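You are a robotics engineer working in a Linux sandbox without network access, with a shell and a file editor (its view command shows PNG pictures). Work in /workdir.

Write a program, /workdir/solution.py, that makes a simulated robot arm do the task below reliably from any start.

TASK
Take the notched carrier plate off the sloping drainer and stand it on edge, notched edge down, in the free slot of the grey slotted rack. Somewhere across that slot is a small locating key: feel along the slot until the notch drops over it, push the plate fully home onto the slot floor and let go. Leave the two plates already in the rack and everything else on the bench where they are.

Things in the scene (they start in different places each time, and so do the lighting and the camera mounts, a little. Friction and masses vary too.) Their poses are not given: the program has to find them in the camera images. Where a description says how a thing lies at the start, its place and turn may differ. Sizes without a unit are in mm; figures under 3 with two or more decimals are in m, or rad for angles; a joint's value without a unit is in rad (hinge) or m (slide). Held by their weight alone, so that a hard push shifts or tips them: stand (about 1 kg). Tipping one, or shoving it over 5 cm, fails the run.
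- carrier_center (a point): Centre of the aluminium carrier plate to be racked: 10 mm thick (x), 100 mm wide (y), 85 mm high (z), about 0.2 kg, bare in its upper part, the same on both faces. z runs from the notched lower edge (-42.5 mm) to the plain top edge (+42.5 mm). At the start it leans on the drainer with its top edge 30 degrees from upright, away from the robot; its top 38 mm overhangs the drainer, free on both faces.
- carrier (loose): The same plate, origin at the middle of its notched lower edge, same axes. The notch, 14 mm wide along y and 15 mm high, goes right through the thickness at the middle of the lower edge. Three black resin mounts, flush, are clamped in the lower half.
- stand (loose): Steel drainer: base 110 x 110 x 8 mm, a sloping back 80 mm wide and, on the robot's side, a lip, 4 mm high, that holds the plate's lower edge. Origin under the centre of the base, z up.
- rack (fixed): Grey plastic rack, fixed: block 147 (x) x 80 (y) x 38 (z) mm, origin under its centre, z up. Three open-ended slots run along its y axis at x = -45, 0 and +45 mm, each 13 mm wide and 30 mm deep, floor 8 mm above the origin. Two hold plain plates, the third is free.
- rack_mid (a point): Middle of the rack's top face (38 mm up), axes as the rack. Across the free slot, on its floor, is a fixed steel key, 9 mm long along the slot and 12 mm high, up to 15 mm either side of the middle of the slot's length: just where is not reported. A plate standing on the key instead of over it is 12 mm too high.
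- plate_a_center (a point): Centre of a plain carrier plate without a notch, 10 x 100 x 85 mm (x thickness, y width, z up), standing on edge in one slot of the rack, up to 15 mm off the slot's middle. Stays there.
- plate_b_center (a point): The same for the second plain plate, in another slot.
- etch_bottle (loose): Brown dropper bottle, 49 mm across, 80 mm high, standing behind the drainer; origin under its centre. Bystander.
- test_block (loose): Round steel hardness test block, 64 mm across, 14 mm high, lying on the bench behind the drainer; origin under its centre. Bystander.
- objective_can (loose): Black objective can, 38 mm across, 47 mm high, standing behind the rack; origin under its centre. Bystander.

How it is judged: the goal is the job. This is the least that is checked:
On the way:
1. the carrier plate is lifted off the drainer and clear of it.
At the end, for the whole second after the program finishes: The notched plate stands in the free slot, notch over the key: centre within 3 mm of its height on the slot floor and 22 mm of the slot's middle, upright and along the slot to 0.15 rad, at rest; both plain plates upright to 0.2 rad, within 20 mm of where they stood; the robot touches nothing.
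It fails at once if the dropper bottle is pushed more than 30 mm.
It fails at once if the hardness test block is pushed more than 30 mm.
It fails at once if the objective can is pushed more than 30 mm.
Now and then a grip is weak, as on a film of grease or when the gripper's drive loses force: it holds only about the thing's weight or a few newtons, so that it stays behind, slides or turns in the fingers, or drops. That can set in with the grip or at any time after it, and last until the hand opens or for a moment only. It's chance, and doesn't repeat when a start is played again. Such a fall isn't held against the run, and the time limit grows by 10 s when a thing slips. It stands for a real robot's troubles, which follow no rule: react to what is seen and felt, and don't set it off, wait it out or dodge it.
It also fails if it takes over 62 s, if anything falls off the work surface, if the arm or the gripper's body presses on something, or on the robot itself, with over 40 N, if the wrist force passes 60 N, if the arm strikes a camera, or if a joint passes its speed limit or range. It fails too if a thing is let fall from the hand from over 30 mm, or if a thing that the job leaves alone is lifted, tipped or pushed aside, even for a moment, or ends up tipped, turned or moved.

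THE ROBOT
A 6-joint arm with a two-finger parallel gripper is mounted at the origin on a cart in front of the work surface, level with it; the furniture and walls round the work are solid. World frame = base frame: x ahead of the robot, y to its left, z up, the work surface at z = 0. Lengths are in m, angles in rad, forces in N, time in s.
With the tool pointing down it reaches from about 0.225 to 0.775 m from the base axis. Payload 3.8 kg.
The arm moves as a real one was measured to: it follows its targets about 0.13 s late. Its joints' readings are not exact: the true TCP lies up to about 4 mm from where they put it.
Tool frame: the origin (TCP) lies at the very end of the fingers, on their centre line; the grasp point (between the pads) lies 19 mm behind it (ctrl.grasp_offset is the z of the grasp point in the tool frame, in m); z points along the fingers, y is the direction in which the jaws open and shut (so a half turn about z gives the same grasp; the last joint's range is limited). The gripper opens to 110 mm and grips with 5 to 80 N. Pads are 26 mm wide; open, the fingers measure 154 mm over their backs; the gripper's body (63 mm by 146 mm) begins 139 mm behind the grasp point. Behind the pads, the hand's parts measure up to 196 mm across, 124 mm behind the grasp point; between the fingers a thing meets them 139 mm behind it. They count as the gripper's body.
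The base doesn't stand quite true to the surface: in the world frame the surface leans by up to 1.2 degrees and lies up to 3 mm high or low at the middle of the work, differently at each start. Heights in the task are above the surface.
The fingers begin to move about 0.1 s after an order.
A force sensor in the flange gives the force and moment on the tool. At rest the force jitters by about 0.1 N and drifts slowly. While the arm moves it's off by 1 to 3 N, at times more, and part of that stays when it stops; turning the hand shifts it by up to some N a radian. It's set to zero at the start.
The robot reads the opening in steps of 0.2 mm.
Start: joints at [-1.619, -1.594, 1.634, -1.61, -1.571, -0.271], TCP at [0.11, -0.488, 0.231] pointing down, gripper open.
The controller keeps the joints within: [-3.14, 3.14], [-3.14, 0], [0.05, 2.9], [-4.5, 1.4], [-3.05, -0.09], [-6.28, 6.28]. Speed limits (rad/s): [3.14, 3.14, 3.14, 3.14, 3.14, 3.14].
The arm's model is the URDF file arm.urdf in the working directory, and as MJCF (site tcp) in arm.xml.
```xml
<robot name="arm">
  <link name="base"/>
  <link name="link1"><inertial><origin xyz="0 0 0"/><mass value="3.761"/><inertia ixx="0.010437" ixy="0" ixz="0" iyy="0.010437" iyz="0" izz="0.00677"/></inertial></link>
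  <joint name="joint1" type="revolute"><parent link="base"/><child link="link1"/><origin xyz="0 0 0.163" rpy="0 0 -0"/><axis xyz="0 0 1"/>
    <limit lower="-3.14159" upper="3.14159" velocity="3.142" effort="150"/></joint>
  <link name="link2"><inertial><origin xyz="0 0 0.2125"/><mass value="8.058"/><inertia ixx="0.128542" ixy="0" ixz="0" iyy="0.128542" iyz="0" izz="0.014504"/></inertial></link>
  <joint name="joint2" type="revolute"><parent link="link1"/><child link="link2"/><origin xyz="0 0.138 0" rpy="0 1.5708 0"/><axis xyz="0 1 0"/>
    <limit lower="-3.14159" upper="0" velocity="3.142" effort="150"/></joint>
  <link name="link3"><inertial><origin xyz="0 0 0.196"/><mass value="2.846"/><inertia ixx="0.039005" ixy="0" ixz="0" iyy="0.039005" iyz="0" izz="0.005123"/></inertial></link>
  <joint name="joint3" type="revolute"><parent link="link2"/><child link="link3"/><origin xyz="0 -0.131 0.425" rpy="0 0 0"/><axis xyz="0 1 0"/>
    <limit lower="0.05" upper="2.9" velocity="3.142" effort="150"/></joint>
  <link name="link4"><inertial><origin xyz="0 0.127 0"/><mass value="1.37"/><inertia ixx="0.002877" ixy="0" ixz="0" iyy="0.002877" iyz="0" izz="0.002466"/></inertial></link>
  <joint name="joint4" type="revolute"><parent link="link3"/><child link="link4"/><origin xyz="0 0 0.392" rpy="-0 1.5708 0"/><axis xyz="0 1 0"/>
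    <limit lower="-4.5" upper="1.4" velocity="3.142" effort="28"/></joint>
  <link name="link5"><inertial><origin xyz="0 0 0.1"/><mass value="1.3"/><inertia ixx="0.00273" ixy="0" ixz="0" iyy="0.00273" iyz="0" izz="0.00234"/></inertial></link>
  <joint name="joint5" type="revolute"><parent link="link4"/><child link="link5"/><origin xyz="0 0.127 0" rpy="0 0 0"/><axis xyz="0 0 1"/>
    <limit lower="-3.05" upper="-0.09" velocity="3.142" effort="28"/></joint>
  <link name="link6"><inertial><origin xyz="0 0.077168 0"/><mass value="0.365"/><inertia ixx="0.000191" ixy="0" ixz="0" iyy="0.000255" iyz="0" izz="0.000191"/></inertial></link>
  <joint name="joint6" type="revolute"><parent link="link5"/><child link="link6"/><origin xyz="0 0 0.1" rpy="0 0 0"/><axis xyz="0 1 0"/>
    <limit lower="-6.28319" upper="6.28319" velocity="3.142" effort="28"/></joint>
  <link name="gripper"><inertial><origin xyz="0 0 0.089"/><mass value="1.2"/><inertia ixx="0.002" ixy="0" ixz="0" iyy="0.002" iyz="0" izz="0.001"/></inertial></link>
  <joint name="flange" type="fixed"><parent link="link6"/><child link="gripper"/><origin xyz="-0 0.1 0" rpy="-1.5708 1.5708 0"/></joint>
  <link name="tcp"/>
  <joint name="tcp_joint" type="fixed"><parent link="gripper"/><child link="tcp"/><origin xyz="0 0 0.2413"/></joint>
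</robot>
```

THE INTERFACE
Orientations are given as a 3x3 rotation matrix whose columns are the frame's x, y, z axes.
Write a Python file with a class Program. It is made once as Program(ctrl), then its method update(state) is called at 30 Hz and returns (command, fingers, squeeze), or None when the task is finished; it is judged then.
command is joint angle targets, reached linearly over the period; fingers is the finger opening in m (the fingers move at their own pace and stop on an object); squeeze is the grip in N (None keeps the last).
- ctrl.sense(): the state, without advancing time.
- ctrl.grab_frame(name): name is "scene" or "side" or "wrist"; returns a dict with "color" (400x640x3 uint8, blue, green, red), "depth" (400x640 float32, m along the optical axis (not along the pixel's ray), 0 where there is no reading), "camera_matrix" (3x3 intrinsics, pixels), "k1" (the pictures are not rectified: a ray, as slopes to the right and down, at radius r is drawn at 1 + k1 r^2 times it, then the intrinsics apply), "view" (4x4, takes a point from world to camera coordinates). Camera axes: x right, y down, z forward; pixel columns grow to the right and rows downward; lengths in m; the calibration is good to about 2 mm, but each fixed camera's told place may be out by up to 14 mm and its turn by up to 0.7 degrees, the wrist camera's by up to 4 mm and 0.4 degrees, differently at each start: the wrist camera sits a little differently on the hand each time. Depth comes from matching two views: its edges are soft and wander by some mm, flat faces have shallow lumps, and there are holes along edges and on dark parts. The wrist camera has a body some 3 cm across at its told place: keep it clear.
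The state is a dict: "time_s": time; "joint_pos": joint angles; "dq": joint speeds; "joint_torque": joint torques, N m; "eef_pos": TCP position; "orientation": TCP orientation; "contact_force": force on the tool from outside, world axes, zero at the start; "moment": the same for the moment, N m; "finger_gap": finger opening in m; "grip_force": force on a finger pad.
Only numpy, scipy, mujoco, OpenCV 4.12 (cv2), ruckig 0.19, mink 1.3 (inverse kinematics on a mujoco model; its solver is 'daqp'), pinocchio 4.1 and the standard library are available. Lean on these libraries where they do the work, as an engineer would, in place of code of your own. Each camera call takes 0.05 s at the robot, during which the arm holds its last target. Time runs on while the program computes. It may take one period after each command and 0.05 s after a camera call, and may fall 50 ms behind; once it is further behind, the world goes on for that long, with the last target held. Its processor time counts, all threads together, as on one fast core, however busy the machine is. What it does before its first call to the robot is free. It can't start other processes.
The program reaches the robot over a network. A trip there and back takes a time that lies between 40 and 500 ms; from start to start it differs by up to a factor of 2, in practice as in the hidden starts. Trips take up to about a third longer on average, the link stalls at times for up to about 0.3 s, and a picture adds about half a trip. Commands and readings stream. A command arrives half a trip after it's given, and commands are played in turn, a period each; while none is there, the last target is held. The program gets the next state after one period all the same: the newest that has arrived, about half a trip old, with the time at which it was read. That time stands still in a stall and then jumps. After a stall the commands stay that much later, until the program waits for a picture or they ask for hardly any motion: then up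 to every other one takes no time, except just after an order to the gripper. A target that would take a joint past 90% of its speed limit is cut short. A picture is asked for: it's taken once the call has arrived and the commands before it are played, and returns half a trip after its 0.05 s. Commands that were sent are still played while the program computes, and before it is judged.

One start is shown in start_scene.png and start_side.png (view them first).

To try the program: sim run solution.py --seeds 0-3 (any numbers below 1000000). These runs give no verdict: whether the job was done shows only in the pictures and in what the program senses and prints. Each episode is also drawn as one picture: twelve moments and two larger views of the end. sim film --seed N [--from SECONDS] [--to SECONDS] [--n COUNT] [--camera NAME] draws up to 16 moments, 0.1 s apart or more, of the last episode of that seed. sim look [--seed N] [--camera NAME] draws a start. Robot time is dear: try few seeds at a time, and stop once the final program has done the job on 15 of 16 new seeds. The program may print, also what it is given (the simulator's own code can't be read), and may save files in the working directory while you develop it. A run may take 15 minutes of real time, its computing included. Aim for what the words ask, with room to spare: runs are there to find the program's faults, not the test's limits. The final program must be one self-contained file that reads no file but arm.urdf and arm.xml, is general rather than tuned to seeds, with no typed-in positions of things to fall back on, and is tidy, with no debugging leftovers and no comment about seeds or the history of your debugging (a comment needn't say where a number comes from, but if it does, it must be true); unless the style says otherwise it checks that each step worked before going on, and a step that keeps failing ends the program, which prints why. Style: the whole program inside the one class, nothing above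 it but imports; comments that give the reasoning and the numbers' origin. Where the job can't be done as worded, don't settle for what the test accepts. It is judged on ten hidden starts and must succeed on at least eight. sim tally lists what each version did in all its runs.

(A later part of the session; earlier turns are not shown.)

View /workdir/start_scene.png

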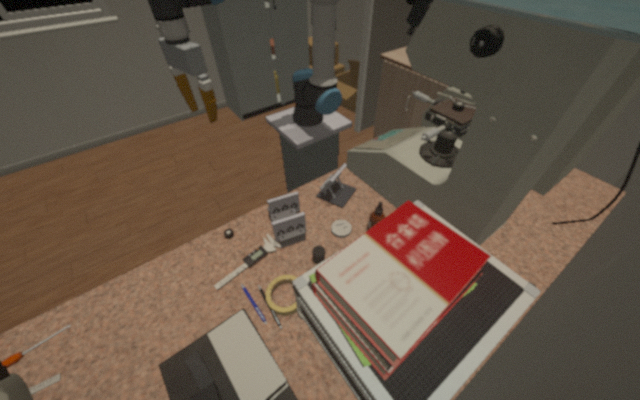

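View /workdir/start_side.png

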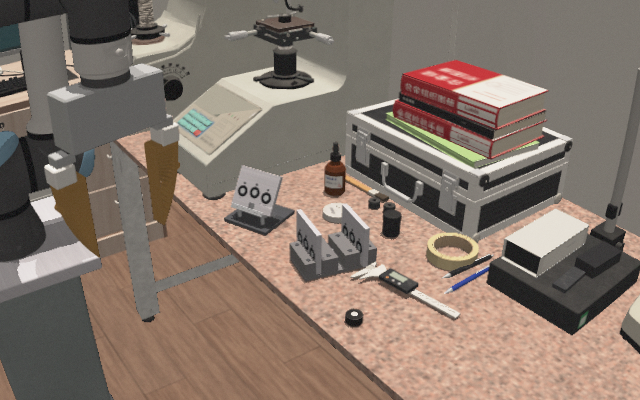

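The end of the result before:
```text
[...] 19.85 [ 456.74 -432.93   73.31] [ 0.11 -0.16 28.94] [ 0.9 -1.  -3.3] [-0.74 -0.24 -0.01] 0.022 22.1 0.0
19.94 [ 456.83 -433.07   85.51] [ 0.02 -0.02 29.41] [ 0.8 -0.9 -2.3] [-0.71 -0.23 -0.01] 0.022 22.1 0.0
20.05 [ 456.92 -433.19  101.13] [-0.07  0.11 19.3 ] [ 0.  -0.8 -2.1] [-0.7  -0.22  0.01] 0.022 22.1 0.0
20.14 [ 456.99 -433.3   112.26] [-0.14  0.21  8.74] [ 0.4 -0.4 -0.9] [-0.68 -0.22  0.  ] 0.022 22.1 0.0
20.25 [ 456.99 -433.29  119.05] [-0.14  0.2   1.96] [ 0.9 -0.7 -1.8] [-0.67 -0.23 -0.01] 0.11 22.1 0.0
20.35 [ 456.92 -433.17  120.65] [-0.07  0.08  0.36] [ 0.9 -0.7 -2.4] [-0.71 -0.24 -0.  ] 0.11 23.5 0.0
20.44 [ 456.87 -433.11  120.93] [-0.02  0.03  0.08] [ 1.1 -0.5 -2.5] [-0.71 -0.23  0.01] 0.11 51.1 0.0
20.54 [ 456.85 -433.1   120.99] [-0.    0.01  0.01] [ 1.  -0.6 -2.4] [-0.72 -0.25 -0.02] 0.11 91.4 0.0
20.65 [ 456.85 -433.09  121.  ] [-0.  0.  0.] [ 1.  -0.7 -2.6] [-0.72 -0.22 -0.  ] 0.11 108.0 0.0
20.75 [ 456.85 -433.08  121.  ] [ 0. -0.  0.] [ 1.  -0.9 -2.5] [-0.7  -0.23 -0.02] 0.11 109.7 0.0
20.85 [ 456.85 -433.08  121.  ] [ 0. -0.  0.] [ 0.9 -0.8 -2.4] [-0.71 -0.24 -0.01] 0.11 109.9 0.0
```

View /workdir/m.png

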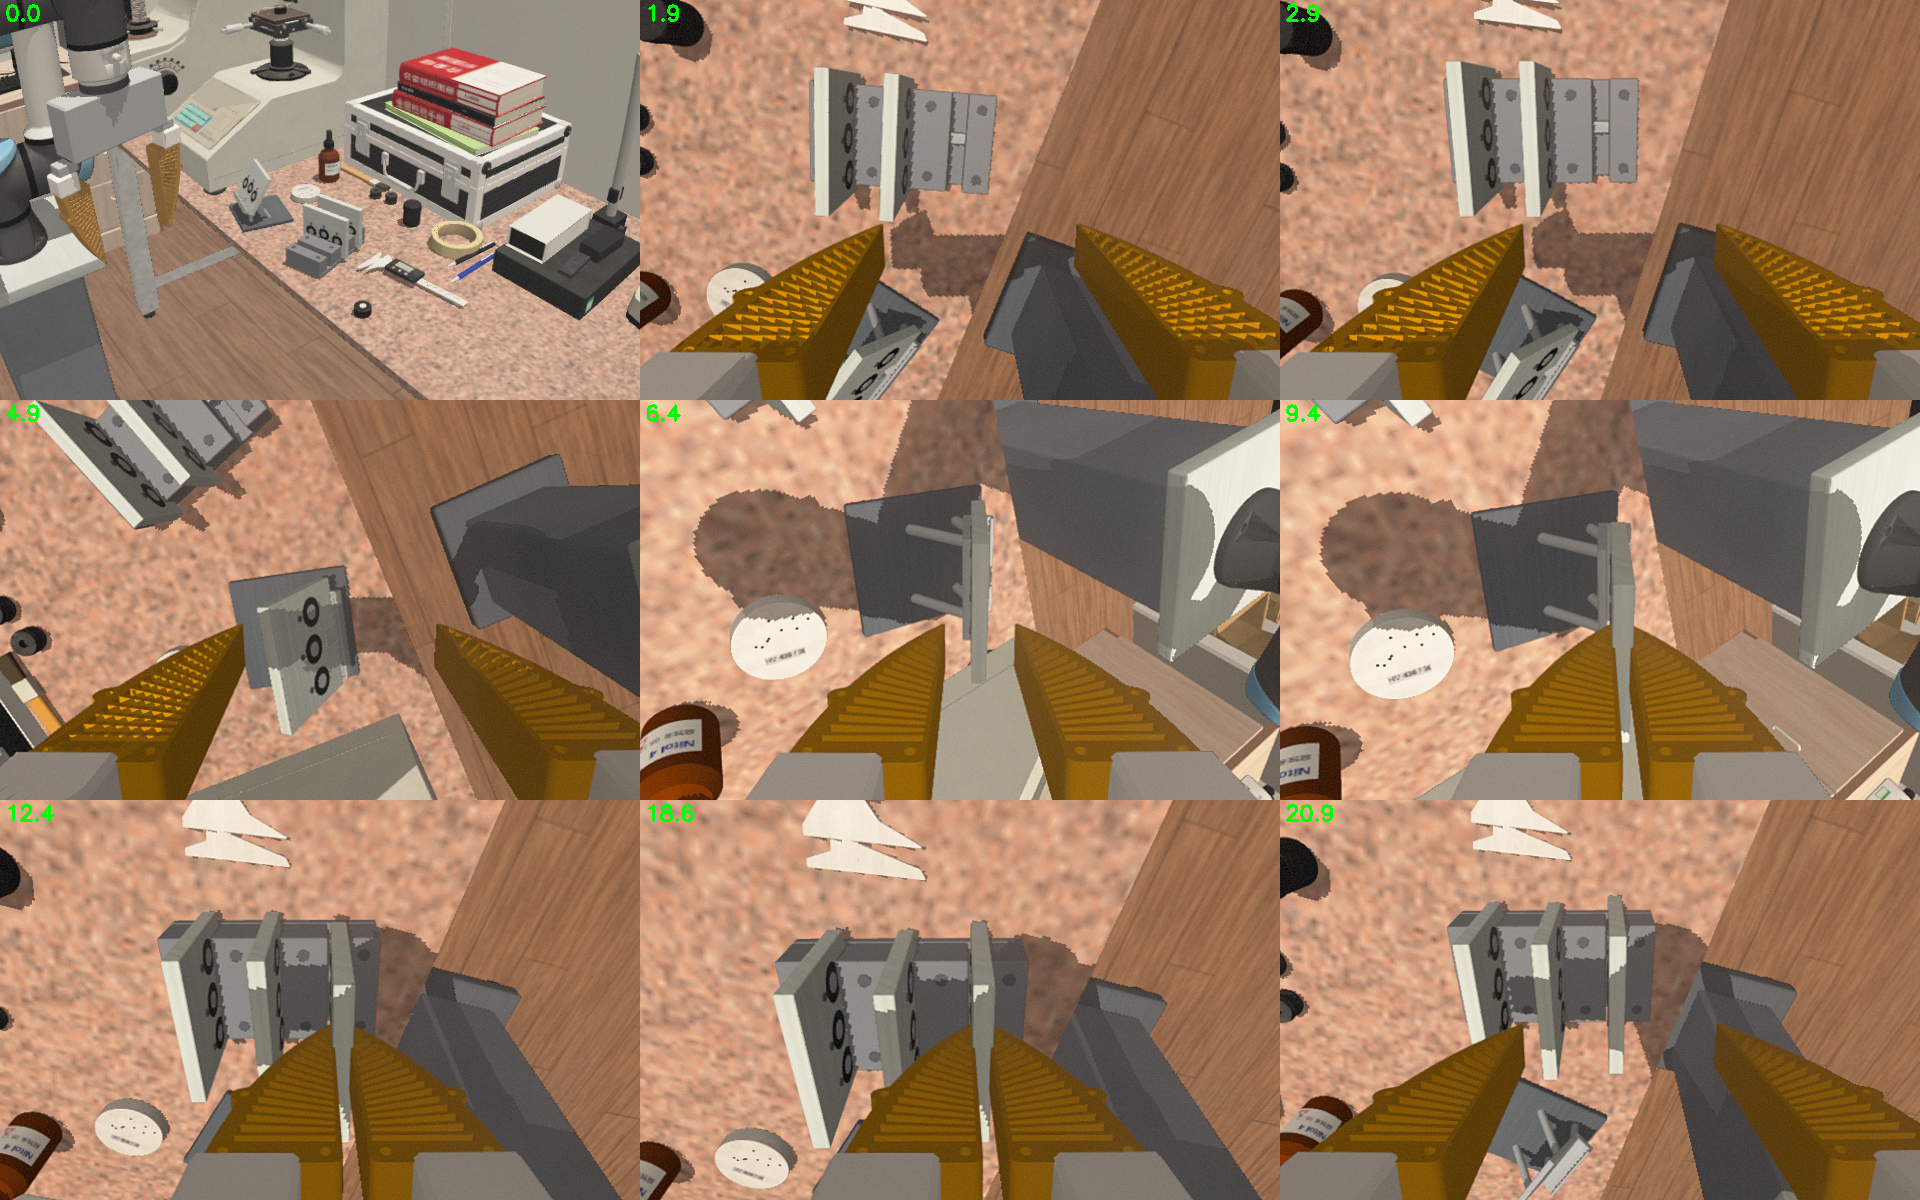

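```bash
cd /workdir; cat > solution.py <<'E'
import itertools
from types import SimpleNamespace

import cv2
import mink
import mujoco
import numpy as np
import ruckig
from scipy.optimize import least_squares


class Program:
    """Moves the notched plate from the drainer into the free slot of the rack.

    The side camera finds rack and plate roughly; the wrist camera, corrected by where it sees
    the fingertips, measures them to under a millimetre. The plate is then lowered by force,
    starting where the key was seen, and felt along the slot if it lands on the key. Because a
    grip can slip, the plate's place in the fingers is measured anew between the steps.

    Poses are 4x4 matrices. A plate's pose is its centre with the task's axes. Steps that move
    the robot are generators that yield one command a period. Units are m, rad, N and s.
    """

    # From the task description.
    PLATE = np.array([0.005, 0.050, 0.0425])            # half sizes
    LEAN = np.radians(30)
    SLOTS = (-0.045, 0.0, 0.045)
    SLOT_HALF, FLOOR, RACK_TOP = 0.0065, 0.008, 0.038
    RACK_HALF = (0.0735, 0.040)
    KEY_HEIGHT, KEY_RANGE = 0.012, 0.015
    PAD_HALF, WIDE_OPEN = 0.013, 0.110
    REACH = (0.225, 0.775)
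    RATE = 30

    # Measured with the wrist camera and the force sensor.
    LEANING_HEIGHT = 0.072          # the plate's centre above the bench while on the drainer
    FINGER_TAPER = 0.59             # a finger's thickness per length, near its tip
    STIFFNESS = 15000               # N/m, arm and grip together, pressing down

    SQUEEZE = 50
    TOUCH = 6                       # twice the force sensor's usual error in motion
    # The hand pointing down a plate's -z with the jaws along its x.
    HAND_DOWN = np.array([[0, 1, 0, 0], [1, 0, 0, 0], [0, 0, -1, 0], [0, 0, 0, 1.0]])

    def __init__(self, ctrl):
        cv2.setNumThreads(1)        # all threads are charged to the program
        self.ctrl = ctrl
        self.arm = mink.Configuration(mujoco.MjModel.from_xml_path("arm.xml"))
        self.task = mink.FrameTask("tcp", "site", position_cost=1.0, orientation_cost=0.3)
        self.limits = [mink.ConfigurationLimit(self.arm.model)]
        self.rack_shape = self.rack_model()
        self.plate_shape = self.box_model([((0, 0, 0), self.PLATE)])
        self.rays = {}
        self.mount_fix = np.eye(4)  # correction of the wrist camera's told place, in the tool frame
        self.opening = self.WIDE_OPEN
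        self.steps = self.job()

    def update(self, state):
        self.state = state
        try:
            return next(self.steps, None)
        except RuntimeError as why:
            print(f"Giving up: {why}.")
            return None

    def say(self, text):
        print(f"{self.state['time_s']:5.1f} s  {text}")

    # ------------------------------------------------------------------ the job

    def job(self):
        self.q, self.target = self.state["joint_pos"], self.tool()
        yield from self.survey()
        plate = yield from self.find_on_drainer()
        for _ in range(5):
            if plate is None:
                raise RuntimeError("the plate is nowhere it can be picked up")
            if (yield from self.pick(plate)) and (yield from self.carry()):
                yield from self.insert()
            yield from self.let_go()
            plate = yield from self.find_again()
            if plate is not None and self.seated(plate):
                self.say("the plate stands on the slot floor")
                return
        raise RuntimeError("the plate was not seated in five tries")

    def survey(self):
        """Find the plate roughly, and the rack, its free slot and the key exactly."""
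        for _ in range(3):
            side = self.fixed_shot("side")
            bench = self.bench_frame(side)
            rough, self.free = self.search_rack(side, bench)
            self.on_drainer = self.search_leaning(side, bench)
            if rough is not None and self.on_drainer is not None:
                break
        else:
            raise RuntimeError("the side camera does not show both the rack and the leaning plate")

        # Look straight down the free slot; the first view only serves to aim the second.
        self.rack, good = rough, 0
        for _ in range(4):
            yield from self.move(self.slot_view())
            shot = yield from self.look(calibrate=True)
            self.bench = self.bench_frame(shot)
            rack, free = self.search_rack(shot, self.bench, self.rack)
            if rack is None:
                continue
            rack, agreement = self.fit_rack(shot, rack, free)
            if agreement > 0.75:
                self.rack, self.free, good = rack, free, good + 1
            if good == 2:
                break
        else:
            raise RuntimeError("the wrist camera does not confirm the rack")
        self.key = self.see_key(shot)
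        self.side_shift = 0.0
        self.say(f"free slot at {self.free * 1e3:+.0f} mm, key "
                 + ("not seen" if self.key is None else f"seen at {self.key * 1e3:+.1f} mm"))

        # The rack, seen by both cameras, shows how far the side camera is out.
        fix = self.bench @ np.linalg.inv(bench)
        fix[:3, 3] += self.rack[:3, 3] - self.apply(fix, rough[:3, 3])
        self.on_drainer = fix @ self.on_drainer
        spread = cv2.morphologyEx(side.depth, cv2.MORPH_GRADIENT, np.ones((3, 3), np.uint8))
        self.obstacles = self.apply(fix, side.points[(side.depth > 0) & (spread < 0.03)][::2])

    def slot_view(self):
        """Tool pose with the camera (11 mm along the jaws, 84 mm beside them) over the slot
        and the fingertips clear of the drainer's plate, the tallest thing near."""
        return self.rack @ self.pose((self.free - 0.011, 0.055, 0.145)) @ self.HAND_DOWN

    def find_on_drainer(self):
        """The leaning plate's pose, from a view that shows its face, its top and one end."""
        for _ in range(2):
            level = self.on_drainer @ self.pose(rotvec=(0, -self.LEAN, 0))
            yield from self.move(level @ self.pose((-0.03, -0.03, 0.09)) @ self.HAND_DOWN)
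            shot = yield from self.look()
            plate = self.search_leaning(shot, self.bench, self.on_drainer)
            if plate is None:
                return None
            plate, agreement = self.fit(shot, self.plate_shape, plate, (0.02, 0.02, 0.02, 0.1, 0.05, 0.2))
            if agreement > 0.75:
                self.on_drainer = plate
                return plate
        return None

    def find_again(self):
        """After letting go or losing the plate: is it in the slot, or still on the drainer?"""
        nearer_rack = (np.linalg.norm(self.target[:2, 3] - self.rack[:2, 3])
                       < np.linalg.norm(self.target[:2, 3] - self.on_drainer[:2, 3]))
        for find in (self.find_in_slot, self.find_on_drainer)[::1 if nearer_rack else -1]:
            plate = yield from find()
            if plate is not None:
                return plate
        return None

    def find_in_slot(self):
        yield from self.move(self.in_slot(0, 0.095) @ self.grasp(np.radians(15), 0.035))
        shot = yield from self.look()
        return self.track(shot, self.in_slot(0, self.FLOOR + 0.005), loose=True)

    def in_slot(self, along, height):
        """Pose of the upright plate with its notch `along` the slot, `height` above the rack's base."""
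        return self.rack @ self.pose((self.free + self.side_shift, along, height + self.PLATE[2]))

    def notch(self, plate):
        """The middle of the plate's lower edge: across the slot, along it, above the rack's base."""
        return self.apply(np.linalg.inv(self.rack) @ plate, (0, 0, -self.PLATE[2])) - (self.free, 0, 0)

    def seated(self, plate):
        # Standing on the key, the plate would be 12 mm high or lean by some 0.25 rad.
        across, along, height = self.notch(plate)
        return (abs(across) < 0.004 and abs(along) < 0.021 and abs(height - self.FLOOR) < 0.0025
                and abs(self.difference(self.rack, plate)[3]) < 0.05)

    def grasp(self, roll, depth):
        """Tool pose in the plate's frame: rolled about the jaw axis, the pads' lower corner `depth`
        under the top edge, and the grasp point above the centre so that gravity does not turn it."""
        place = (0, -self.ctrl.grasp_offset * np.sin(roll), self.PLATE[2] - depth + self.PAD_HALF * np.sin(roll))
        return self.pose(place, (roll, 0, 0)) @ self.HAND_DOWN

    def choose_roll(self, plate):
        """The least roll that keeps hand, wrist and camera 30 mm from the tall things around.

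        At least 15 degrees, so that the camera sees the end of the plate it holds."""
        distance = np.linalg.norm(self.obstacles - plate[:3, 3], axis=1)
        near = self.obstacles[(distance > 0.10) & (distance < 0.55) & (self.obstacles[:, 2] > 0.05)]
        hand = np.array([((0, 0, -0.100), (0.013, 0.065, 0.040)),           # fingers
                         ((0, 0, -0.190), (0.032, 0.073, 0.050)),           # body
                         ((0, 0, -0.330), (0.060, 0.060, 0.090)),           # wrist
                         ((-0.084, 0.011, -0.220), (0.02, 0.02, 0.02))])    # camera
        rooms = {}
        for roll in np.radians(np.arange(15, 41, 5)):
            points = self.apply(np.linalg.inv(plate @ self.grasp(roll, 0.035)), near)[:, None]
            gaps = np.linalg.norm(np.maximum(abs(points - hand[:, 0]) - hand[:, 1], 0), axis=2).min(1)
            rooms[roll] = np.sort(np.r_[gaps, np.ones(5)])[4]               # a few stray points don't count
            if rooms[roll] > 0.030:
                break
        return max(rooms, key=rooms.get)

    def pick(self, plate):
        """Grip the plate by its top and lift it clear. True if it came along."""
        racked = abs(self.notch(plate)[0]) < 0.01 and abs(self.notch(plate)[1]) < 0.05
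        # 38 mm overhang the drainer. In the rack the neighbours leave 35 mm for each finger.
        grasp = self.grasp(self.choose_roll(plate), 0.032 if racked else 0.035)
        self.opening = 0.026 if racked else 0.040
        yield from self.move(plate @ self.pose((0, 0, 0.050)) @ grasp)
        # From here the camera looks along the faces, which shows best how the jaws straddle them.
        shot = yield from self.look()
        again, agreement = self.fit(shot, self.plate_shape, plate, (0.002, 0.002, 0.002, 0.005, 0.005, 0.01),
                                    reaches=(4, 3, 2))
        if agreement > 0.7:
            plate = again
        if not (yield from self.move(plate @ grasp, 0.08, limit=10)):
            self.say("the fingers met something on the way to the plate")
            return False
        yield from self.settle()
        yield from self.set_fingers(0)
        if not self.holding():
            self.say("the fingers closed on nothing")
            return False
        self.grip = np.linalg.inv(grasp)
        # Up its own plane past the lip or the key, a little away from the drainer's back.
        lift = self.pose((0, 0, 0.016)) @ plate if racked else plate @ self.pose((-0.002, 0, 0.020))
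        yield from self.move(lift @ grasp, 0.10, limit=15)
        return (yield from self.check_grip())

    def holding(self):
        return 0.004 < self.state["finger_gap"] < 0.016

    def held(self):
        """The plate's pose as the joints and the last measured grip give it."""
        return self.tool() @ self.grip

    def check_grip(self):
        """Measure where the plate sits in the fingers. False if it is gone."""
        for _ in range(2):
            shot = yield from self.look()
            plate = self.track(shot, self.held()) if self.holding() else None
            if plate is not None:
                change = self.difference(self.held(), plate)
                # The pads hold it square between them; only its place in their plane can change.
                self.grip = self.grip @ self.pose((0, *change[1:3]), (change[3], 0, 0))
                self.slip = np.linalg.norm(change[1:3]) + self.PLATE[2] * abs(change[3])
                if self.slip > 0.003:
                    self.say(f"the plate moved {self.slip * 1e3:.0f} mm in the fingers")
                return True
        self.say("the plate is no longer in the fingers")
        return False

    def move_plate(self, plate, speed=0.35, limit=20):
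        return (yield from self.move(plate @ np.linalg.inv(self.grip), speed, limit))

    def carry(self):
        """Bring the plate over the key, just above the rack. True if it is still held there."""
        along = self.key or 0.0
        across, _, height = self.notch(self.held())
        if abs(across) < 0.003 and height < self.RACK_TOP:
            return True
        # The plain plates' tops are 93 mm up, the drainer is lower; the rest allows for a slip.
        clear = 0.108
        yield from self.move(self.pose((0, 0, max(0, clear - height))) @ self.target, limit=20)
        for height, speed in ((clear, 0.35), (self.RACK_TOP + 0.010, 0.12)):
            if not self.holding():
                break
            if not (yield from self.move_plate(self.in_slot(along, height), speed, 12)):
                break
        return (yield from self.check_grip())

    def insert(self):
        """Lower the plate into the slot, feel for the key and push home.

        Ends when the plate is home, lost, or slips so that it needs a new grip; the look after
        letting go tells which."""
        along = -self.KEY_RANGE if self.key is None else self.key
        # The slot leaves 3 mm of play, so tries 2 mm apart cannot miss it.
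        for self.side_shift in self.side_shift + np.array([0, 0.002, -0.002, 0.004, -0.004]):
            inside = self.notch(self.held())[2] < self.RACK_TOP - 0.006
            yield from self.move_plate(self.in_slot(along, self.RACK_TOP + (-0.008 if inside else 0.004)), 0.08, 12)
            yield from self.settle()
            self.zero = self.state["contact_force"]
            yield from self.press(self.RACK_TOP - 0.010, self.TOUCH)
            if not (yield from self.check_grip()):
                return
            if self.notch(self.held())[2] < self.RACK_TOP - 0.005:
                break
            self.say("the plate met the rack's top")
            yield from self.move(self.pose((0, 0, 0.005)) @ self.target, 0.05)
        else:
            raise RuntimeError("the plate does not enter the slot")

        on_key = self.FLOOR + self.KEY_HEIGHT
        for _ in range(3):
            # Square it up again, in case it has turned in the fingers.
            height = max(self.notch(self.held())[2], on_key + 0.004)
            yield from self.move_plate(self.in_slot(along, height), 0.05, 12)
            if (yield from self.press(on_key - 0.005, self.TOUCH)):
                self.say("the plate stands on the key: feeling along the slot")
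                yield from self.feel(along)
            if self.notch(self.held())[2] < on_key - 0.003:
                yield from self.press(self.FLOOR - 0.003, 2 * self.TOUCH)
            if not (yield from self.check_grip()) or self.seated(self.held()) or self.slip > 0.004:
                return

    def push(self):
        """Force on the plate in the rack's axes, beyond what was read with it hanging free."""
        return (self.state["contact_force"] - self.zero) @ self.rack[:3, :3]

    def nudge(self, along, down):
        """Shift the target in the rack's axes, giving way to the slot's walls."""
        side = self.push()[0]
        give = np.clip(0.0005 * (side - np.clip(side, -4, 4)), -0.003, 0.003) / self.RATE
        self.side_shift += give
        return self.command(self.pose(self.rack[:3, :3] @ (give, along, -down)) @ self.target)

    def lag(self):
        """How far the target is ahead of the arm, in the rack's axes."""
        return (self.target[:3, 3] - self.state["eef_pos"]) @ self.rack[:3, :3]

    def press(self, height, force):
        """Lower the notch to `height`. True if `force` stops it first.

        The target never leads the arm by over 2 mm, so however late the readings come, the
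        force cannot pass about 30 N."""
        for _ in range(8 * self.RATE):
            if self.push()[2] > force:
                # Take back the lead that would only add force.
                excess = -self.lag()[2] - force / self.STIFFNESS
                yield self.nudge(0, -max(excess, 0))
                yield from self.settle()
                return True
            tips = self.apply(np.linalg.inv(self.rack) @ self.target, [(self.PAD_HALF, 0, 0), (-self.PAD_HALF, 0, 0)])
            left = min(self.notch(self.target @ self.grip)[2] - height, tips[:, 2].min() - self.RACK_TOP - 0.004)
            if not self.holding() or (left < 1e-4 and abs(self.lag()[2]) < 2e-4):
                break
            yield self.nudge(0, np.clip(min(left, 0.002 + self.lag()[2]), 0, 0.010 / self.RATE))
        return False

    def feel(self, start):
        """Slide the plate along the key under a light load until the notch drops over it."""
        end = self.KEY_RANGE + 0.003
        stops = [end, -end] if self.key is None else [start + 0.005, start - 0.006, end, -end]
        level = self.notch(self.held())[2]
        for _ in range(20 * self.RATE):
            drag, load = self.push()[1:]
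            if not stops or not self.holding() or self.notch(self.held())[2] < level - 0.003:
                return
            way = stops[0] - self.notch(self.target @ self.grip)[1]
            if abs(way) < 3e-4 or drag * np.sign(way) < -15:
                stops.pop(0)
            if load < self.TOUCH / 3:
                # The load is gone: stop sliding and see whether the plate goes down.
                yield self.nudge(0, 0.003 / self.RATE if self.lag()[2] > -0.001 else 0)
            else:
                # The notch has 5 mm of play and the loop is about 0.25 s late: 6 mm/s stops well
                # inside it. The load is corrected over about twice that delay, which is stable.
                yield self.nudge(np.sign(way) * 0.006 / self.RATE if abs(self.lag()[1]) < 0.002 else 0,
                                 2 * (self.TOUCH - load) / self.STIFFNESS / self.RATE)

    def let_go(self):
        """Open just enough to clear the plate without reaching its neighbours, and back off."""
        yield from self.move(self.tool(), 0.05)
        yield from self.set_fingers(max(0.020, min(self.opening, 0.040)))
        rise = max(0.02, 0.135 + self.rack[2, 3] - self.target[2, 3])
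        way = self.pose(-0.04 * self.target[:3, 2] * (abs(self.target[2, 1]) > 0.2)) @ self.target
        yield from self.move(way, 0.15)
        yield from self.move(self.pose((0, 0, max(0, rise - (way[2, 3] - self.tool()[2, 3])))) @ way, 0.2)
        self.opening = self.WIDE_OPEN

    # ------------------------------------------------------------------ motion

    def tool(self):
        T = self.pose(self.state["eef_pos"])
        T[:3, :3] = self.state["orientation"]
        return T

    def command(self, T):
        self.arm.update(self.q)
        self.task.set_target(mink.SE3.from_matrix(T))
        for _ in range(3):
            self.arm.integrate_inplace(mink.solve_ik(self.arm, [self.task], 1.0, "daqp", 1e-6, limits=self.limits), 1.0)
        self.target, self.q = T, self.arm.q
        return self.stay()

    def stay(self):
        return self.q, self.opening, self.SQUEEZE

    def move(self, goal, speed=0.35, limit=np.inf):
        """Go straight to `goal`. False if the force changed by `limit` and the arm stopped."""
        start, before = self.target, self.state["contact_force"]
        shift, turn = goal[:3, 3] - start[:3, 3], self.difference(start, goal)[3:]
        length = max(np.linalg.norm(shift), 0.3 * np.linalg.norm(turn), 1e-5)     # 0.3 m: TCP to wrist
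        wish, path = ruckig.InputParameter(1), ruckig.Trajectory(1)
        wish.target_position, wish.max_velocity = [length], [speed]
        wish.max_acceleration, wish.max_jerk = [1.0], [6.0]
        ruckig.Ruckig(1).calculate(wish, path)
        for t in np.arange(1, path.duration * self.RATE + 1) / self.RATE:
            if np.linalg.norm(self.state["contact_force"] - before) > limit:
                yield self.command(self.tool())
                return False
            share = path.at_time(min(t, path.duration))[0][0] / length
            yield self.command(self.pose(share * shift) @ start @ self.pose(rotvec=share * turn))
        return True

    def settle(self):
        """Wait until fresh readings show the arm at rest at its target, or pressed against it."""
        calm, last = 0, self.state["time_s"]
        for _ in range(2 * self.RATE):
            yield self.stay()
            if self.state["time_s"] > last:
                last = self.state["time_s"]
                there = np.linalg.norm(self.target[:3, 3] - self.state["eef_pos"])
                calm = calm + 1 if abs(self.state["dq"]).max() < 0.008 and there < 0.002 else 0
                if calm >= (1 if there < 2e-4 else 5):
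                    return

    def set_fingers(self, opening):
        """Order an opening and wait until it is reached or the fingers hold something."""
        self.opening = opening
        for _ in range(2 * self.RATE):
            yield self.stay()
            if abs(self.state["finger_gap"] - opening) < 0.002:
                return
            if opening == 0 and self.state["grip_force"] > 0.9 * self.SQUEEZE:
                return

    # ------------------------------------------------------------------ geometry

    @staticmethod
    def pose(place=(0, 0, 0), rotvec=(0, 0, 0)):
        T = np.eye(4)
        T[:3, :3] = cv2.Rodrigues(np.asarray(rotvec, float))[0]
        T[:3, 3] = place
        return T

    @staticmethod
    def apply(T, points):
        return np.asarray(points) @ T[:3, :3].T + T[:3, 3]

    @staticmethod
    def difference(A, B):
        """Shift and turn from A to B, in A's axes."""
        D = np.linalg.inv(A) @ B
        return np.r_[D[:3, 3], cv2.Rodrigues(D[:3, :3])[0].ravel()]

    # ------------------------------------------------------------------ pictures

    def fixed_shot(self, name):
        frame = self.ctrl.grab_frame(name)
        return self.make_shot(name, frame, np.linalg.inv(frame["view"]))

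    def look(self, calibrate=False):
        """A wrist picture at rest. With the fingers open it can also correct the camera's place."""
        yield from self.settle()
        frame = self.ctrl.grab_frame("wrist")
        tool = self.tool()
        mount = np.linalg.inv(frame["view"] @ tool)
        shot = self.make_shot("wrist", frame, tool @ self.mount_fix @ mount)
        if calibrate:
            self.mount_fix = np.linalg.inv(self.fit_fingers(shot, tool)) @ tool @ self.mount_fix
            shot = self.make_shot("wrist", frame, tool @ self.mount_fix @ mount)
        return shot

    def make_shot(self, name, frame, camera):
        K, k1, depth = frame["camera_matrix"], frame["k1"], frame["depth"]
        if name not in self.rays:
            v, u = np.indices(depth.shape)
            drawn = np.dstack([(u - K[0, 2]) / K[0, 0], (v - K[1, 2]) / K[1, 1]]).astype(np.float32)
            r2, scale = (drawn ** 2).sum(2), 1
            for _ in range(8):      # undo the lens distortion by iteration
                scale = 1 + np.float32(k1) * r2 / scale ** 2
            self.rays[name] = np.dstack([drawn / scale[..., None], np.ones_like(depth)])
        b, g, r = cv2.split(frame["color"].astype(np.float32))
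        filled = np.where(depth > 0, depth, cv2.medianBlur(depth, 5))
        # In light or shadow, "pink" parts grey things from the bench and "yellow" the fingers from all else.
        yellow = (g - b) / (g + b + 8)
        fingers = ((cv2.blur(yellow, (3, 3)) > 0.25) & (filled < 0.25)).astype(np.uint8)
        return SimpleNamespace(
            K=K, k1=k1, camera=camera, depth=depth, filled=filled,
            points=cv2.transform(self.rays[name] * depth[..., None], camera[:3]),
            pink=r - b, yellow=yellow, blue=b, light=(b + g + r) / 3,
            fingers=cv2.dilate(fingers, np.ones((7, 7), np.uint8)))

    @staticmethod
    def project(shot, points):
        """Pixels and depths of world points."""
        c = (points - shot.camera[:3, 3]) @ shot.camera[:3, :3]
        ray = c[..., :2] / c[..., 2:]
        ray = ray * (1 + shot.k1 * (ray ** 2).sum(-1, keepdims=True))
        return ray * np.diag(shot.K)[:2] + shot.K[:2, 2], c[..., 2]

    @staticmethod
    def sample(image, uv, mode=cv2.INTER_NEAREST):
        """The image's values at pixels uv; 0 outside it."""
        if uv.size == 0:
            return np.zeros(uv.shape[:-1] + image.shape[2:])
        values = cv2.remap(image, uv.reshape(len(uv), -1, 2).astype(np.float32), None, mode)
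        return values.reshape(uv.shape[:-1] + image.shape[2:])

    def bench_frame(self, shot):
        """A frame whose z = 0 plane is the bench as this picture shows it."""
        P = shot.points[::6, ::6][shot.depth[::6, ::6] > 0].astype(float)
        P = P[(abs(P[:, 2]) < 0.05) & (np.hypot(P[:, 0], P[:, 1]) < self.REACH[1] + 0.1)]
        A = np.c_[P[:, :2], np.ones(len(P))]
        c = np.array([0, 0, np.median(P[:, 2])])
        for band in (0.015, 0.010, 0.006, 0.004, 0.003):
            near = abs(P[:, 2] - A @ c) < band
            c = np.linalg.lstsq(A[near], P[near, 2], rcond=None)[0]
        return self.pose((0, 0, c[2]), (c[1], -c[0], 0))

    # ------------------------------------------------------------------ rough search

    def search(self, shot, bench, templates, top, near):
        """Slide and turn height templates over a height map; returns the best one's index and pose.

        A template is rows of (x, y, height) around a point `top` high. The search covers the
        arm's reach, or only the surroundings of the pose `near`."""
        cell, size = 0.004, self.REACH[1] + 0.15
        n = int(2 * size / cell) + 1
        P = self.apply(np.linalg.inv(bench), shot.points[shot.depth > 0])
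        P = P[(abs(P[:, :2]) < size).all(1) & (P[:, 2] < 0.2) & (shot.fingers[shot.depth > 0] == 0)]
        heights = np.full(n * n, -9, np.float32)
        np.maximum.at(heights, ((P[:, :2] + size) / cell).astype(int) @ [n, 1], P[:, 2].astype(np.float32))
        spots = np.flatnonzero((heights > top - 0.015) & (heights < top + 0.012))
        xy = (np.c_[spots // n, spots % n] + 0.5) * cell - size
        keep = (np.hypot(*xy.T) > self.REACH[0]) & (np.hypot(*xy.T) < self.REACH[1])
        if near is not None:
            keep &= np.hypot(*(xy - near[:2, 3]).T) < 0.09
        spots, xy = spots[keep], xy[keep]
        best, found = 0.42, (None, None)        # true matches score 0.5 to 0.9, clutter about 0.3
        for index, rows in enumerate(templates if len(spots) else []):
            for yaw in np.radians(np.arange(0, 360, 6)):
                turned = self.apply(self.pose(rotvec=(0, 0, yaw)), rows)
                seen = heights.take(spots[:, None] + np.rint(turned[:, :2] / cell).astype(int) @ [n, 1], mode="clip")
                fits = 1 - np.minimum(abs(seen - rows[:, 2].astype(np.float32)) * 60, 1.5)
                score = np.where(seen == -9, np.float32(0.15), fits).mean(1)      # hidden counts a little
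                if score.max() > best:
                    best, found = score.max(), (index, bench @ self.pose((*xy[score.argmax()], 0), (0, 0, yaw)))
        return found

    def search_rack(self, shot, bench, near=None):
        """The rack's rough pose, its x pointing away from the robot, and the free slot's x.

        One of the end slots always holds a plate, so the templates are centred on that."""
        top, pitch = self.FLOOR + 2 * self.PLATE[2], self.SLOTS[2]
        lands = (-0.064, -0.0225, 0.0225, 0.064)
        layouts, templates = ((0.0, pitch), (pitch, 0.0)), []
        for other, free in layouts:
            rows = [(x, y, top) for x in (-pitch, other) for y in np.linspace(-0.035, 0.035, 12)]
            rows += [(x, y, self.RACK_TOP) for x in (*lands, free - 0.012, free + 0.012)
                     for y in (-0.032, -0.012, 0.012, 0.032)]
            rows += [(x, y, 0) for x in lands for y in (-0.050, 0.050)]
            rows += [(x, y, 0) for x in (-0.086, 0.086) for y in (-0.025, 0.025)]
            templates.append(np.array(rows) + (pitch, 0, 0))
        index, T = self.search(shot, bench, templates, top, near)
        if T is None:
            return None, None
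        rack, free = T @ self.pose((pitch, 0, 0)), layouts[index][1]
        if rack[:2, 0] @ (rack[:2, 3] if near is None else near[:2, 0]) < 0:
            return rack @ np.diag([-1, -1, 1, 1]), 0.0 - free
        return rack, free

    def search_leaning(self, shot, bench, near=None):
        """The rough pose of the plate on the drainer: a sloping face with low ground around it."""
        lean = self.pose((0, 0, self.LEANING_HEIGHT), (0, self.LEAN, 0))
        face = self.apply(lean, [(-0.005, y, z) for y in np.linspace(-0.044, 0.044, 6)
                                 for z in np.linspace(-0.025, 0.040, 6)])
        ground = [(x, y, 0.003) for x in (-0.02, 0.0, 0.02) for y in (-0.06, 0.06)]
        ground += [(x, y, 0.003) for x in (-0.045, 0.045) for y in (-0.03, 0.0, 0.03)]
        ridge, _, top = face[-1]
        _, T = self.search(shot, bench, [np.vstack([face, ground]) - (ridge, 0, 0)], top, near)
        return None if T is None else T @ self.pose((-ridge, 0, 0)) @ lean

    def track(self, shot, guess, loose=False):
        """Find a plate that may have slid and turned in its own plane; None if it isn't there.

        Each trial pose earns a point where the depth shows its rim and loses where the camera
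        sees through it. `loose` says that it may also lean, as it can in the slot."""
        _, w, h = self.PLATE
        rim = np.array([(y, h, 0, 1) for y in np.linspace(-w + 0.003, w - 0.003, 12)]
                       + [(s * w, z, s, 0) for s in (-1, 1) for z in np.linspace(-h + 0.003, h - 0.003, 8)])
        shifts = np.array(list(itertools.product([0], np.arange(-0.032, 0.033, 0.004), np.arange(-0.036, 0.037, 0.004))))
        best, start = 6, None
        for angle in np.radians(np.arange(-40, 41, 5)):
            turn = self.pose(rotvec=(angle, 0, 0))
            points = self.apply(guess, shifts[:, None] + self.apply(turn, np.pad(rim[:, :2], ((0, 0), (1, 0)))))
            sight = shot.camera[:3, 3] - points
            facing = (sight * (rim[:, 2:] @ (guess @ turn)[:3, 1:3].T)).sum(2) / np.linalg.norm(sight, axis=2)
            uv, depth = self.project(shot, points)
            seen = self.sample(shot.filled, uv)
            behind = (seen - depth) * facing
            counts = (facing > 0.15) & (seen > 0) & (self.sample(shot.fingers, uv) == 0)
            score = (counts * np.where(behind > 0.005, -1.5, np.maximum(1 - abs(behind) / 0.008, 0))).sum(1)
            score -= 30 * np.linalg.norm(shifts, axis=1) + abs(angle)       # in doubt, it has not moved
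            if score.max() > best:
                best, start = score.max(), guess @ self.pose(shifts[score.argmax()]) @ turn
        if start is None:
            return None
        slack = (0.003, 0.01, 0.01, 0.1, 0.05, 0.02) if loose else (0.001, 0.01, 0.01, 0.1, 0.005, 0.005)
        plate, agreement = self.fit(shot, self.plate_shape, start, slack, reaches=(8, 4, 3, 2))
        return plate if agreement > 0.6 else None

    # ------------------------------------------------------------------ exact fit

    @staticmethod
    def box_model(boxes):
        """For boxes given as (centre, half sizes): points on the faces as (point, normal), and
        pieces of the edges, about 12 mm long, as (start, end, the two faces' normals)."""
        faces, edges, unit = [], [], np.eye(3)
        for centre, half in np.array(boxes):
            # Stay 3 mm inside a face, where its depth is not blurred by the rim.
            grid = [np.linspace(0.003 - h, h - 0.003, max(2, int(h / 0.004))) for h in half]
            for i, j, k in ((0, 1, 2), (1, 2, 0), (2, 0, 1)):
                for s, a, b in itertools.product((-1, 1), grid[j], grid[k]):
                    faces.append((centre + s * half[i] * unit[i] + a * unit[j] + b * unit[k], s * unit[i]))
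                cuts = np.linspace(0.0015 - half[i], half[i] - 0.0015, max(1, round(half[i] / 0.006)) + 1)
                for s, t, (a, b) in itertools.product((-1, 1), (-1, 1), zip(cuts, cuts[1:])):
                    corner = centre + s * half[j] * unit[j] + t * half[k] * unit[k]
                    edges.append((corner + a * unit[i], corner + b * unit[i], s * unit[j], t * unit[k]))
        return SimpleNamespace(boxes=np.array(boxes), faces=np.array(faces), edges=np.array(edges))

    def rack_model(self):
        walls = [-self.RACK_HALF[0], *[x + s * self.SLOT_HALF for x in self.SLOTS for s in (-1, 1)], self.RACK_HALF[0]]
        return self.box_model([(((a + b) / 2, 0, top / 2), ((b - a) / 2 + 1e-4, self.RACK_HALF[1], top / 2))
                               for a, b, top in zip(walls, walls[1:], [self.RACK_TOP, self.FLOOR] * 4)])

    @staticmethod
    def hidden(boxes, eye, points):
        """Which points lie behind or inside one of the boxes, seen from the eye (slab test)."""
        ray, half = (points - eye)[:, None] + 1e-9, boxes[:, 1] - 2e-4
        a, b = (boxes[:, 0] - half - eye) / ray, (boxes[:, 0] + half - eye) / ray
        enter, leave = np.minimum(a, b).max(2), np.maximum(a, b).min(2)
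        return ((enter < leave) & (enter < 1)).any(1)

    def find_edges(self, shot, T, edges, reach, strength):
        """Look `reach` pixels to either side of each edge piece for the strongest step, of 1 or more.

        Returns the pieces' middles, their outward normals in the picture, and where along the
        normal the step lies."""
        along = np.linspace(0, 1, 7)[:, None]
        uv = self.project(shot, self.apply(T, edges[:, None, 0] * (1 - along) + edges[:, None, 1] * along))[0]
        middle = edges[:, :2].mean(1)
        normal = (uv[:, -1] - uv[:, 0])[:, ::-1] * (1, -1)
        length = np.linalg.norm(normal, axis=1, keepdims=True) + 1e-9
        outward = self.project(shot, self.apply(T, middle + 0.001 * (edges[:, 2] + edges[:, 3])))[0] - uv[:, 3]
        normal = normal / length * np.sign((normal * outward).sum(1, keepdims=True))
        steps = np.arange(-reach - 1.5, reach + 1.6, 0.5)
        gain = strength(uv[:, None] + steps[:, None, None] * normal[:, None, None])
        rows, i = np.arange(len(gain)), gain[:, 1:-1].argmax(1) + 1
        low, peak, high = gain[rows, i - 1], gain[rows, i], gain[rows, i + 1]
        found = (peak > 1) & (peak > low) & (peak >= high) & (length[:, 0] > 2)
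        offset = steps[i + 2] + 0.25 * (low - high) / np.minimum(low - 2 * peak + high, -1e-9)     # parabola's top
        return middle[found], normal[found], ((uv[:, 3] * normal).sum(1) + offset)[found]

    def step(self, image, uv):
        """Outward change over 2 pixels, averaged along each edge piece."""
        profile = self.sample(image, uv, cv2.INTER_LINEAR).mean(2)
        return profile[:, 4:] - profile[:, :-4]

    def depth_step(self, shot, uv):
        depth = self.sample(shot.filled, uv, cv2.INTER_LINEAR)
        valid = (depth[:, 4:] > 0.1) & (depth[:, :-4] > 0.1)
        return np.median(np.where(valid, depth[:, 4:] - depth[:, :-4], 0), axis=2)

    def adjust(self, shot, T, start, slack, faces, edge_sets):
        """One robust least-squares correction of pose T, tied to `start` within about `slack`."""
        moved = self.difference(start, T)

        def residuals(x):
            M = T @ self.pose(x[:3], x[3:])
            parts = [(moved + x) / slack]
            for point, normal, seen, sigma in faces:
                parts.append((((seen - M[:3, 3]) @ M[:3, :3] - point) * normal).sum(1) / sigma)
            for middle, normal, place, sigma in edge_sets:
                parts.append(((self.project(shot, self.apply(M, middle))[0] * normal).sum(1) - place) / sigma)
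            return np.concatenate(parts)

        def loss(z):        # Cauchy for the measurements, plain squares for the tie
            rho = np.array([np.log1p(z), 1 / (1 + z), np.zeros_like(z)])
            rho[0, :6], rho[1, :6] = z[:6], 1
            return rho

        x = least_squares(residuals, np.zeros(6), loss=loss, x_scale=[1, 1, 1, 20, 20, 20], max_nfev=6).x
        return T @ self.pose(x[:3], x[3:])

    def fit(self, shot, model, start, slack, reaches=(12, 6, 3, 2), screens=(), use_brightness=True):
        """Fit a box model by the depth on its faces and by the steps along its outline: first those
        in depth, which are sure but wander, then also those in colour, which are sharp.

        `screens` are boxes that may hide the model. Returns the pose and the share of the visible
        faces that the depth confirms."""
        def colour_step(uv):        # 12 grey levels are well above the pixel noise
            return np.hypot(np.maximum(self.step(shot.pink, uv), 0), use_brightness * self.step(shot.light, uv)) / 12

        T, boxes = start, np.array([*model.boxes, *screens])
        for reach in reaches:
            eye = self.apply(np.linalg.inv(T), shot.camera[:3, 3])
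            point, normal = model.faces[:, 0], model.faces[:, 1]
            uv, _ = self.project(shot, self.apply(T, point))
            usable = ((eye - point) * normal).sum(1) > 0.3 * np.linalg.norm(eye - point, axis=1)
            usable &= (self.sample(shot.depth, uv) > 0) & (self.sample(shot.fingers, uv) == 0)
            usable[usable] = ~self.hidden(boxes, eye, point[usable])
            point, normal, seen = point[usable], normal[usable], self.sample(shot.points, uv[usable])

            sight = eye - model.edges[:, 0]
            edges = model.edges[((sight * model.edges[:, 2]).sum(1) > 0) != ((sight * model.edges[:, 3]).sum(1) > 0)]
            uv, _ = self.project(shot, self.apply(T, edges[:, :2]))
            edges = edges[~self.hidden(boxes, eye, edges[:, 0]) & ~self.hidden(boxes, eye, edges[:, 1])
                          & (self.sample(shot.fingers, uv) == 0).all(1)
                          & ((uv > 8) & (uv < np.array(shot.depth.shape[::-1]) - 8)).all((1, 2))]
            if len(point) < 6 or len(edges) < 4:
                return start, 0.0
            sets = [(*self.find_edges(shot, T, edges, max(reach, 4), lambda uv: self.depth_step(shot, uv) / 0.004),
                     max(1.5, reach / 3))]
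            if reach <= 3:
                sets.append((*self.find_edges(shot, T, edges, reach, colour_step), 0.5))
            T = self.adjust(shot, T, start, slack, [(point, normal, seen, max(0.0015, reach * 0.0004))], sets)
        gap = ((self.apply(np.linalg.inv(T), seen) - point) * normal).sum(1)
        return T, np.mean(abs(gap) < 0.0025)

    def fit_rack(self, shot, rack, free):
        # The plain plates may stand 15 mm off the middle: blank out all that they could cover.
        # Shadows fall across the rack, so only hue marks its outline. It lies flat on the bench.
        screens = [((x, 0, 0.047), (0.008, 0.068, 0.047)) for x in self.SLOTS if x != free]
        return self.fit(shot, self.rack_shape, rack, (0.02, 0.02, 0.01, 3e-4, 3e-4, 0.2),
                        screens=screens, use_brightness=False)

    def fit_fingers(self, shot, tool):
        """The tool pose at which the open fingertips appear; its offset is the camera's error."""
        w, taper, edges = self.PAD_HALF, self.FINGER_TAPER, []
        for s, (a, b) in itertools.product((-1, 1), ((0.002, 0.008), (0.008, 0.014), (0.014, 0.020))):
            y = s * self.state["finger_gap"] / 2
            edges += [((a - 0.011, y, 0), (b - 0.011, y, 0), (0, -s, 0), (0, 0, 1)),                    # tip
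                      ((w, y, -2 * a), (w, y, -2 * b), (0, -s, 0), (1, 0, 0)),                          # pad's far side
                      ((-w, y + s * taper * a, -a), (-w, y + s * taper * b, -b), (-1, 0, 0), (0, s, taper))]    # back
        T, edges = tool, np.array(edges, float)
        for reach in (14, 8, 3, 2):
            # Yellowness picks out the right edge; the plain blue channel places it without bias.
            image, unit = (shot.yellow, -0.08) if reach > 2 else (shot.blue, 8)
            found = self.find_edges(shot, T, edges, reach, lambda uv: self.step(image, uv) / unit)
            T = self.adjust(shot, T, tool, (0.01, 0.01, 0.01, 1e-4, 1e-4, 0.005), [], [(*found, max(0.5, reach / 3))])
        return T if len(found[0]) > 0.6 * len(edges) else tool

    def see_key(self, shot):
        """The key's place along the slot, from the bump it makes in the floor's depth; None if unclear."""
        ys = np.arange(-0.026, 0.0261, 0.0005)
        line = [[(self.free + x, y, self.FLOOR + 0.7 * self.KEY_HEIGHT) for x in (-0.002, 0, 0.002)] for y in ys]
        uv, _ = self.project(shot, self.apply(self.rack, line))
        height = self.apply(np.linalg.inv(self.rack), self.sample(shot.points, uv))[..., 2] - self.FLOOR
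        height = np.median(np.where(self.sample(shot.depth, uv) > 0, height, 0), axis=1)
        bump = np.convolve(np.clip(height, 0, self.KEY_HEIGHT), np.ones(19) / 19, "same")      # over the key's 9 mm
        on = (abs(ys - ys[bump.argmax()]) < 0.008) & (height > self.KEY_HEIGHT / 2)
        if bump.max() - np.median(bump) < self.KEY_HEIGHT / 2 or not 12 <= on.sum() <= 27:
            return None
        return ys[on].mean()
E
cat > dev.py <<'E'


import pickle, time
np.set_printoptions(precision=4, suppress=True, linewidth=170)
Base = Program
class Program(Base):
    def __init__(self, ctrl):
        self.rec = {'frames': [], 'log': []}
        outer = self
        class C:
            grasp_offset = ctrl.grasp_offset
            def sense(s): return ctrl.sense()
            def grab_frame(s, n):
                f = ctrl.grab_frame(n); outer.rec['frames'].append((n, f, outer.state, outer.mount_fix.copy())); return f
        super().__init__(C())
    def update(self, state):
        r = super().update(state)
        self.rec['log'].append((state, self.target.copy(), self.opening))
        if r is None:
            self.rec['vars'] = {k: v for k, v in self.__dict__.items() if isinstance(v, (np.ndarray, float))}
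            n = 'd/r%d.pkl' % (time.time() * 1000 % 1e8); print(n)
            pickle.dump(self.rec, open('/workdir/' + n, 'wb'))
        return r
    def choose_roll(self, plate):
        r = super().choose_roll(plate); print('   roll', np.degrees(r).round(), 'plate', plate[:3,3], 'yaw', np.degrees(np.arctan2(plate[1,0],plate[0,0])).round()); return r
    def check_grip(self):
        r = yield from super().check_grip()
        if r: print('   %.1f grip slip %.1f notch' % (self.state['time_s'], self.slip*1e3), (self.notch(self.held())*1e3).round(1), 'F', self.push().round(1) if hasattr(self,'zero') else '', 'shift %.1f' % (self.side_shift*1e3))
        return r
    def find_again(self):
        p = yield from super().find_again()
        if p is not None:
            print('   final notch', (self.notch(p)*1e3).round(1), self.difference(self.rack, p)[3:])
        return p
    def find_on_drainer(self):
        p = yield from super().find_on_drainer()
        return p
E
cat > go.sh <<'E'
#!/bin/bash
# go.sh seeds [extra dev file]
cat solution.py dev.py $2 > run1.py; sim run run1.py --seeds $1 | grep -v "drawn, picture" 
E
chmod +x go.sh; ./go.sh 0-5
```

```text
seed 0: ran (20.87 s, 0.07 s of it while the program computed)
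  peaks (forces smoothed over 0.04 s; joint_speed as a share of its limit): {'wrist_N': 15.65, 'joint_speed': 0.46}
  printed:
      3.3 s  free slot at +45 mm, key seen at -15.0 mm
       roll 15.0 plate [ 0.4825 -0.2608  0.0735] yaw -6.0
       8.6 grip slip 0.3 notch [-178.9  108.4   53.8] F  shift 0.0
       11.7 grip slip 0.2 notch [ -0.2 -15.1  47.8] F  shift 0.0
       14.1 grip slip 0.2 notch [ -0.2 -14.8  27.8] F [-0.2  0.  -0.1] shift 0.0
       17.3 grip slip 0.6 notch [  0.1 -14.7   8.5] F [-2.4 -0.5  9.9] shift 0.0
       final notch [ -1.3 -14.8   8.4] [0.0087 0.0184 0.0133]
     19.4 s  the plate stands on the slot floor
    d/r18231301.pkl
seed 1: ran (19.89 s, 0.05 s of it while the program computed)
  peaks (forces smoothed over 0.04 s; joint_speed as a share of its limit): {'wrist_N': 16.75, 'joint_speed': 0.45}
  printed:
      2.8 s  free slot at -45 mm, key seen at -2.2 mm
       roll 15.0 plate [ 0.4694 -0.2225  0.0715] yaw -16.0
       8.1 grip slip 0.7 notch [ 56.6 208.5  53.7] F  shift 0.0
       11.1 grip slip 0.5 notch [-0.1 -2.4 47.7] F  shift 0.0
       13.3 grip slip 0.3 notch [-0.1 -1.9 27.9] F [0.3 0.7 0.5] shift 0.0
       16.4 grip slip 0.3 notch [ 0.1 -2.4  8.8] F [-1.2  2.4 12.4] shift 0.0
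       final notch [-0.4 -1.5  8.9] [0.0036 0.0032 0.003 ]
     18.4 s  the plate stands on the slot floor
    d/r18230025.pkl
seed 2: ran (21.92 s, 0.07 s of it while the program computed)
  peaks (forces smoothed over 0.04 s; joint_speed as a share of its limit): {'wrist_N': 18.91, 'joint_speed': 0.54}
  printed:
      3.3 s  free slot at +45 mm, key seen at -10.5 mm
       roll 20.0 plate [ 0.5771 -0.2085  0.0718] yaw 27.0
       9.0 grip slip 0.6 notch [-12.3 180.7  53.5] F  shift 0.0
       12.2 grip slip 0.3 notch [ -0.2 -10.7  47.9] F  shift 0.0
       14.6 grip slip 0.3 notch [ -0.1 -10.3  27.7] F [ 0.1  0.6 -0.3] shift 0.0
       18.1 grip slip 0.5 notch [  0.1 -10.5   8.1] F [-2.3 -0.8 11.8] shift 0.0
       final notch [ -1.2 -10.6   8.5] [0.0073 0.0055 0.0079]
     20.4 s  the plate stands on the slot floor
    d/r18232237.pkl
seed 3: ran (26.97 s, 0.12 s of it while the program computed)
  peaks (forces smoothed over 0.04 s; joint_speed as a share of its limit): {'wrist_N': 5.25, 'joint_speed': 0.46}
  printed:
      3.1 s  free slot at -45 mm, key seen at -1.7 mm
       roll 15.0 plate [ 0.5247 -0.2366  0.0673] yaw 16.0
       8.3 grip slip 0.7 notch [ 94.4 153.5  53.8] F  shift 0.0
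       11.3 grip slip 0.2 notch [-0.1 -1.8 47.7] F  shift 0.0
       13.6 grip slip 0.4 notch [-0.1 -1.5 27.8] F [-0.   0.1 -0.4] shift 0.0
     23.5 s  the plate moved 4 mm in the fingers
       23.5 grip slip 4.0 notch [ 0.  -1.5  9.1] F [-1.3 -0.2  7.8] shift 0.0
       final notch [-0.4 -1.3  8.8] [ 0.     0.004 -0.   ]
     25.5 s  the plate stands on the slot floor
    d/r18234961.pkl
seed 4: ran (20.27 s)
  peaks (forces smoothed over 0.04 s; joint_speed as a share of its limit): {'wrist_N': 17.92, 'joint_speed': 0.51}
  printed:
      3.0 s  free slot at +0 mm, key seen at +10.8 mm
       roll 15.0 plate [ 0.5085 -0.2764  0.0734] yaw -8.0
       8.2 grip slip 0.9 notch [-49.7 131.1  53.8] F  shift 0.0
       11.1 grip slip 0.9 notch [-0.2 11.5 48.3] F  shift 0.0
       13.5 grip slip 0.5 notch [-0.2 10.8 27.5] F [-0.4  0.2 -0.2] shift 0.0
       16.7 grip slip 0.3 notch [ 0.1 10.5  8.7] F [-3.4 -1.  11.8] shift -0.0
       final notch [-1.3 10.9  8.7] [0.0006 0.01   0.0144]
     18.8 s  the plate stands on the slot floor
    d/r18247007.pkl
seed 5: ran (27.75 s, 0.06 s of it while the program computed)
  peaks (forces smoothed over 0.04 s; joint_speed as a share of its limit): {'wrist_N': 3.86, 'joint_speed': 0.42}
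  printed:
      3.2 s  free slot at +0 mm, key seen at -13.2 mm
       roll 15.0 plate [ 0.4485 -0.2604  0.0699] yaw -13.0
       8.6 grip slip 0.3 notch [-137.6  141.9   53.5] F  shift 0.0
       11.5 grip slip 0.4 notch [ -0.1 -13.   47.9] F  shift 0.0
       14.0 grip slip 0.2 notch [ -0.1 -13.2  28.1] F [-0.   0.1  0.1] shift 0.0
     24.1 s  the plate moved 4 mm in the fingers
       24.1 grip slip 3.5 notch [  0.1 -13.1   8.7] F [-1.3  0.   5.5] shift 0.0
       final notch [ -0.6 -13.    8.7] [0.0082 0.0015 0.0061]
     26.3 s  the plate stands on the slot floor
    d/r18253201.pkl
6 run
```

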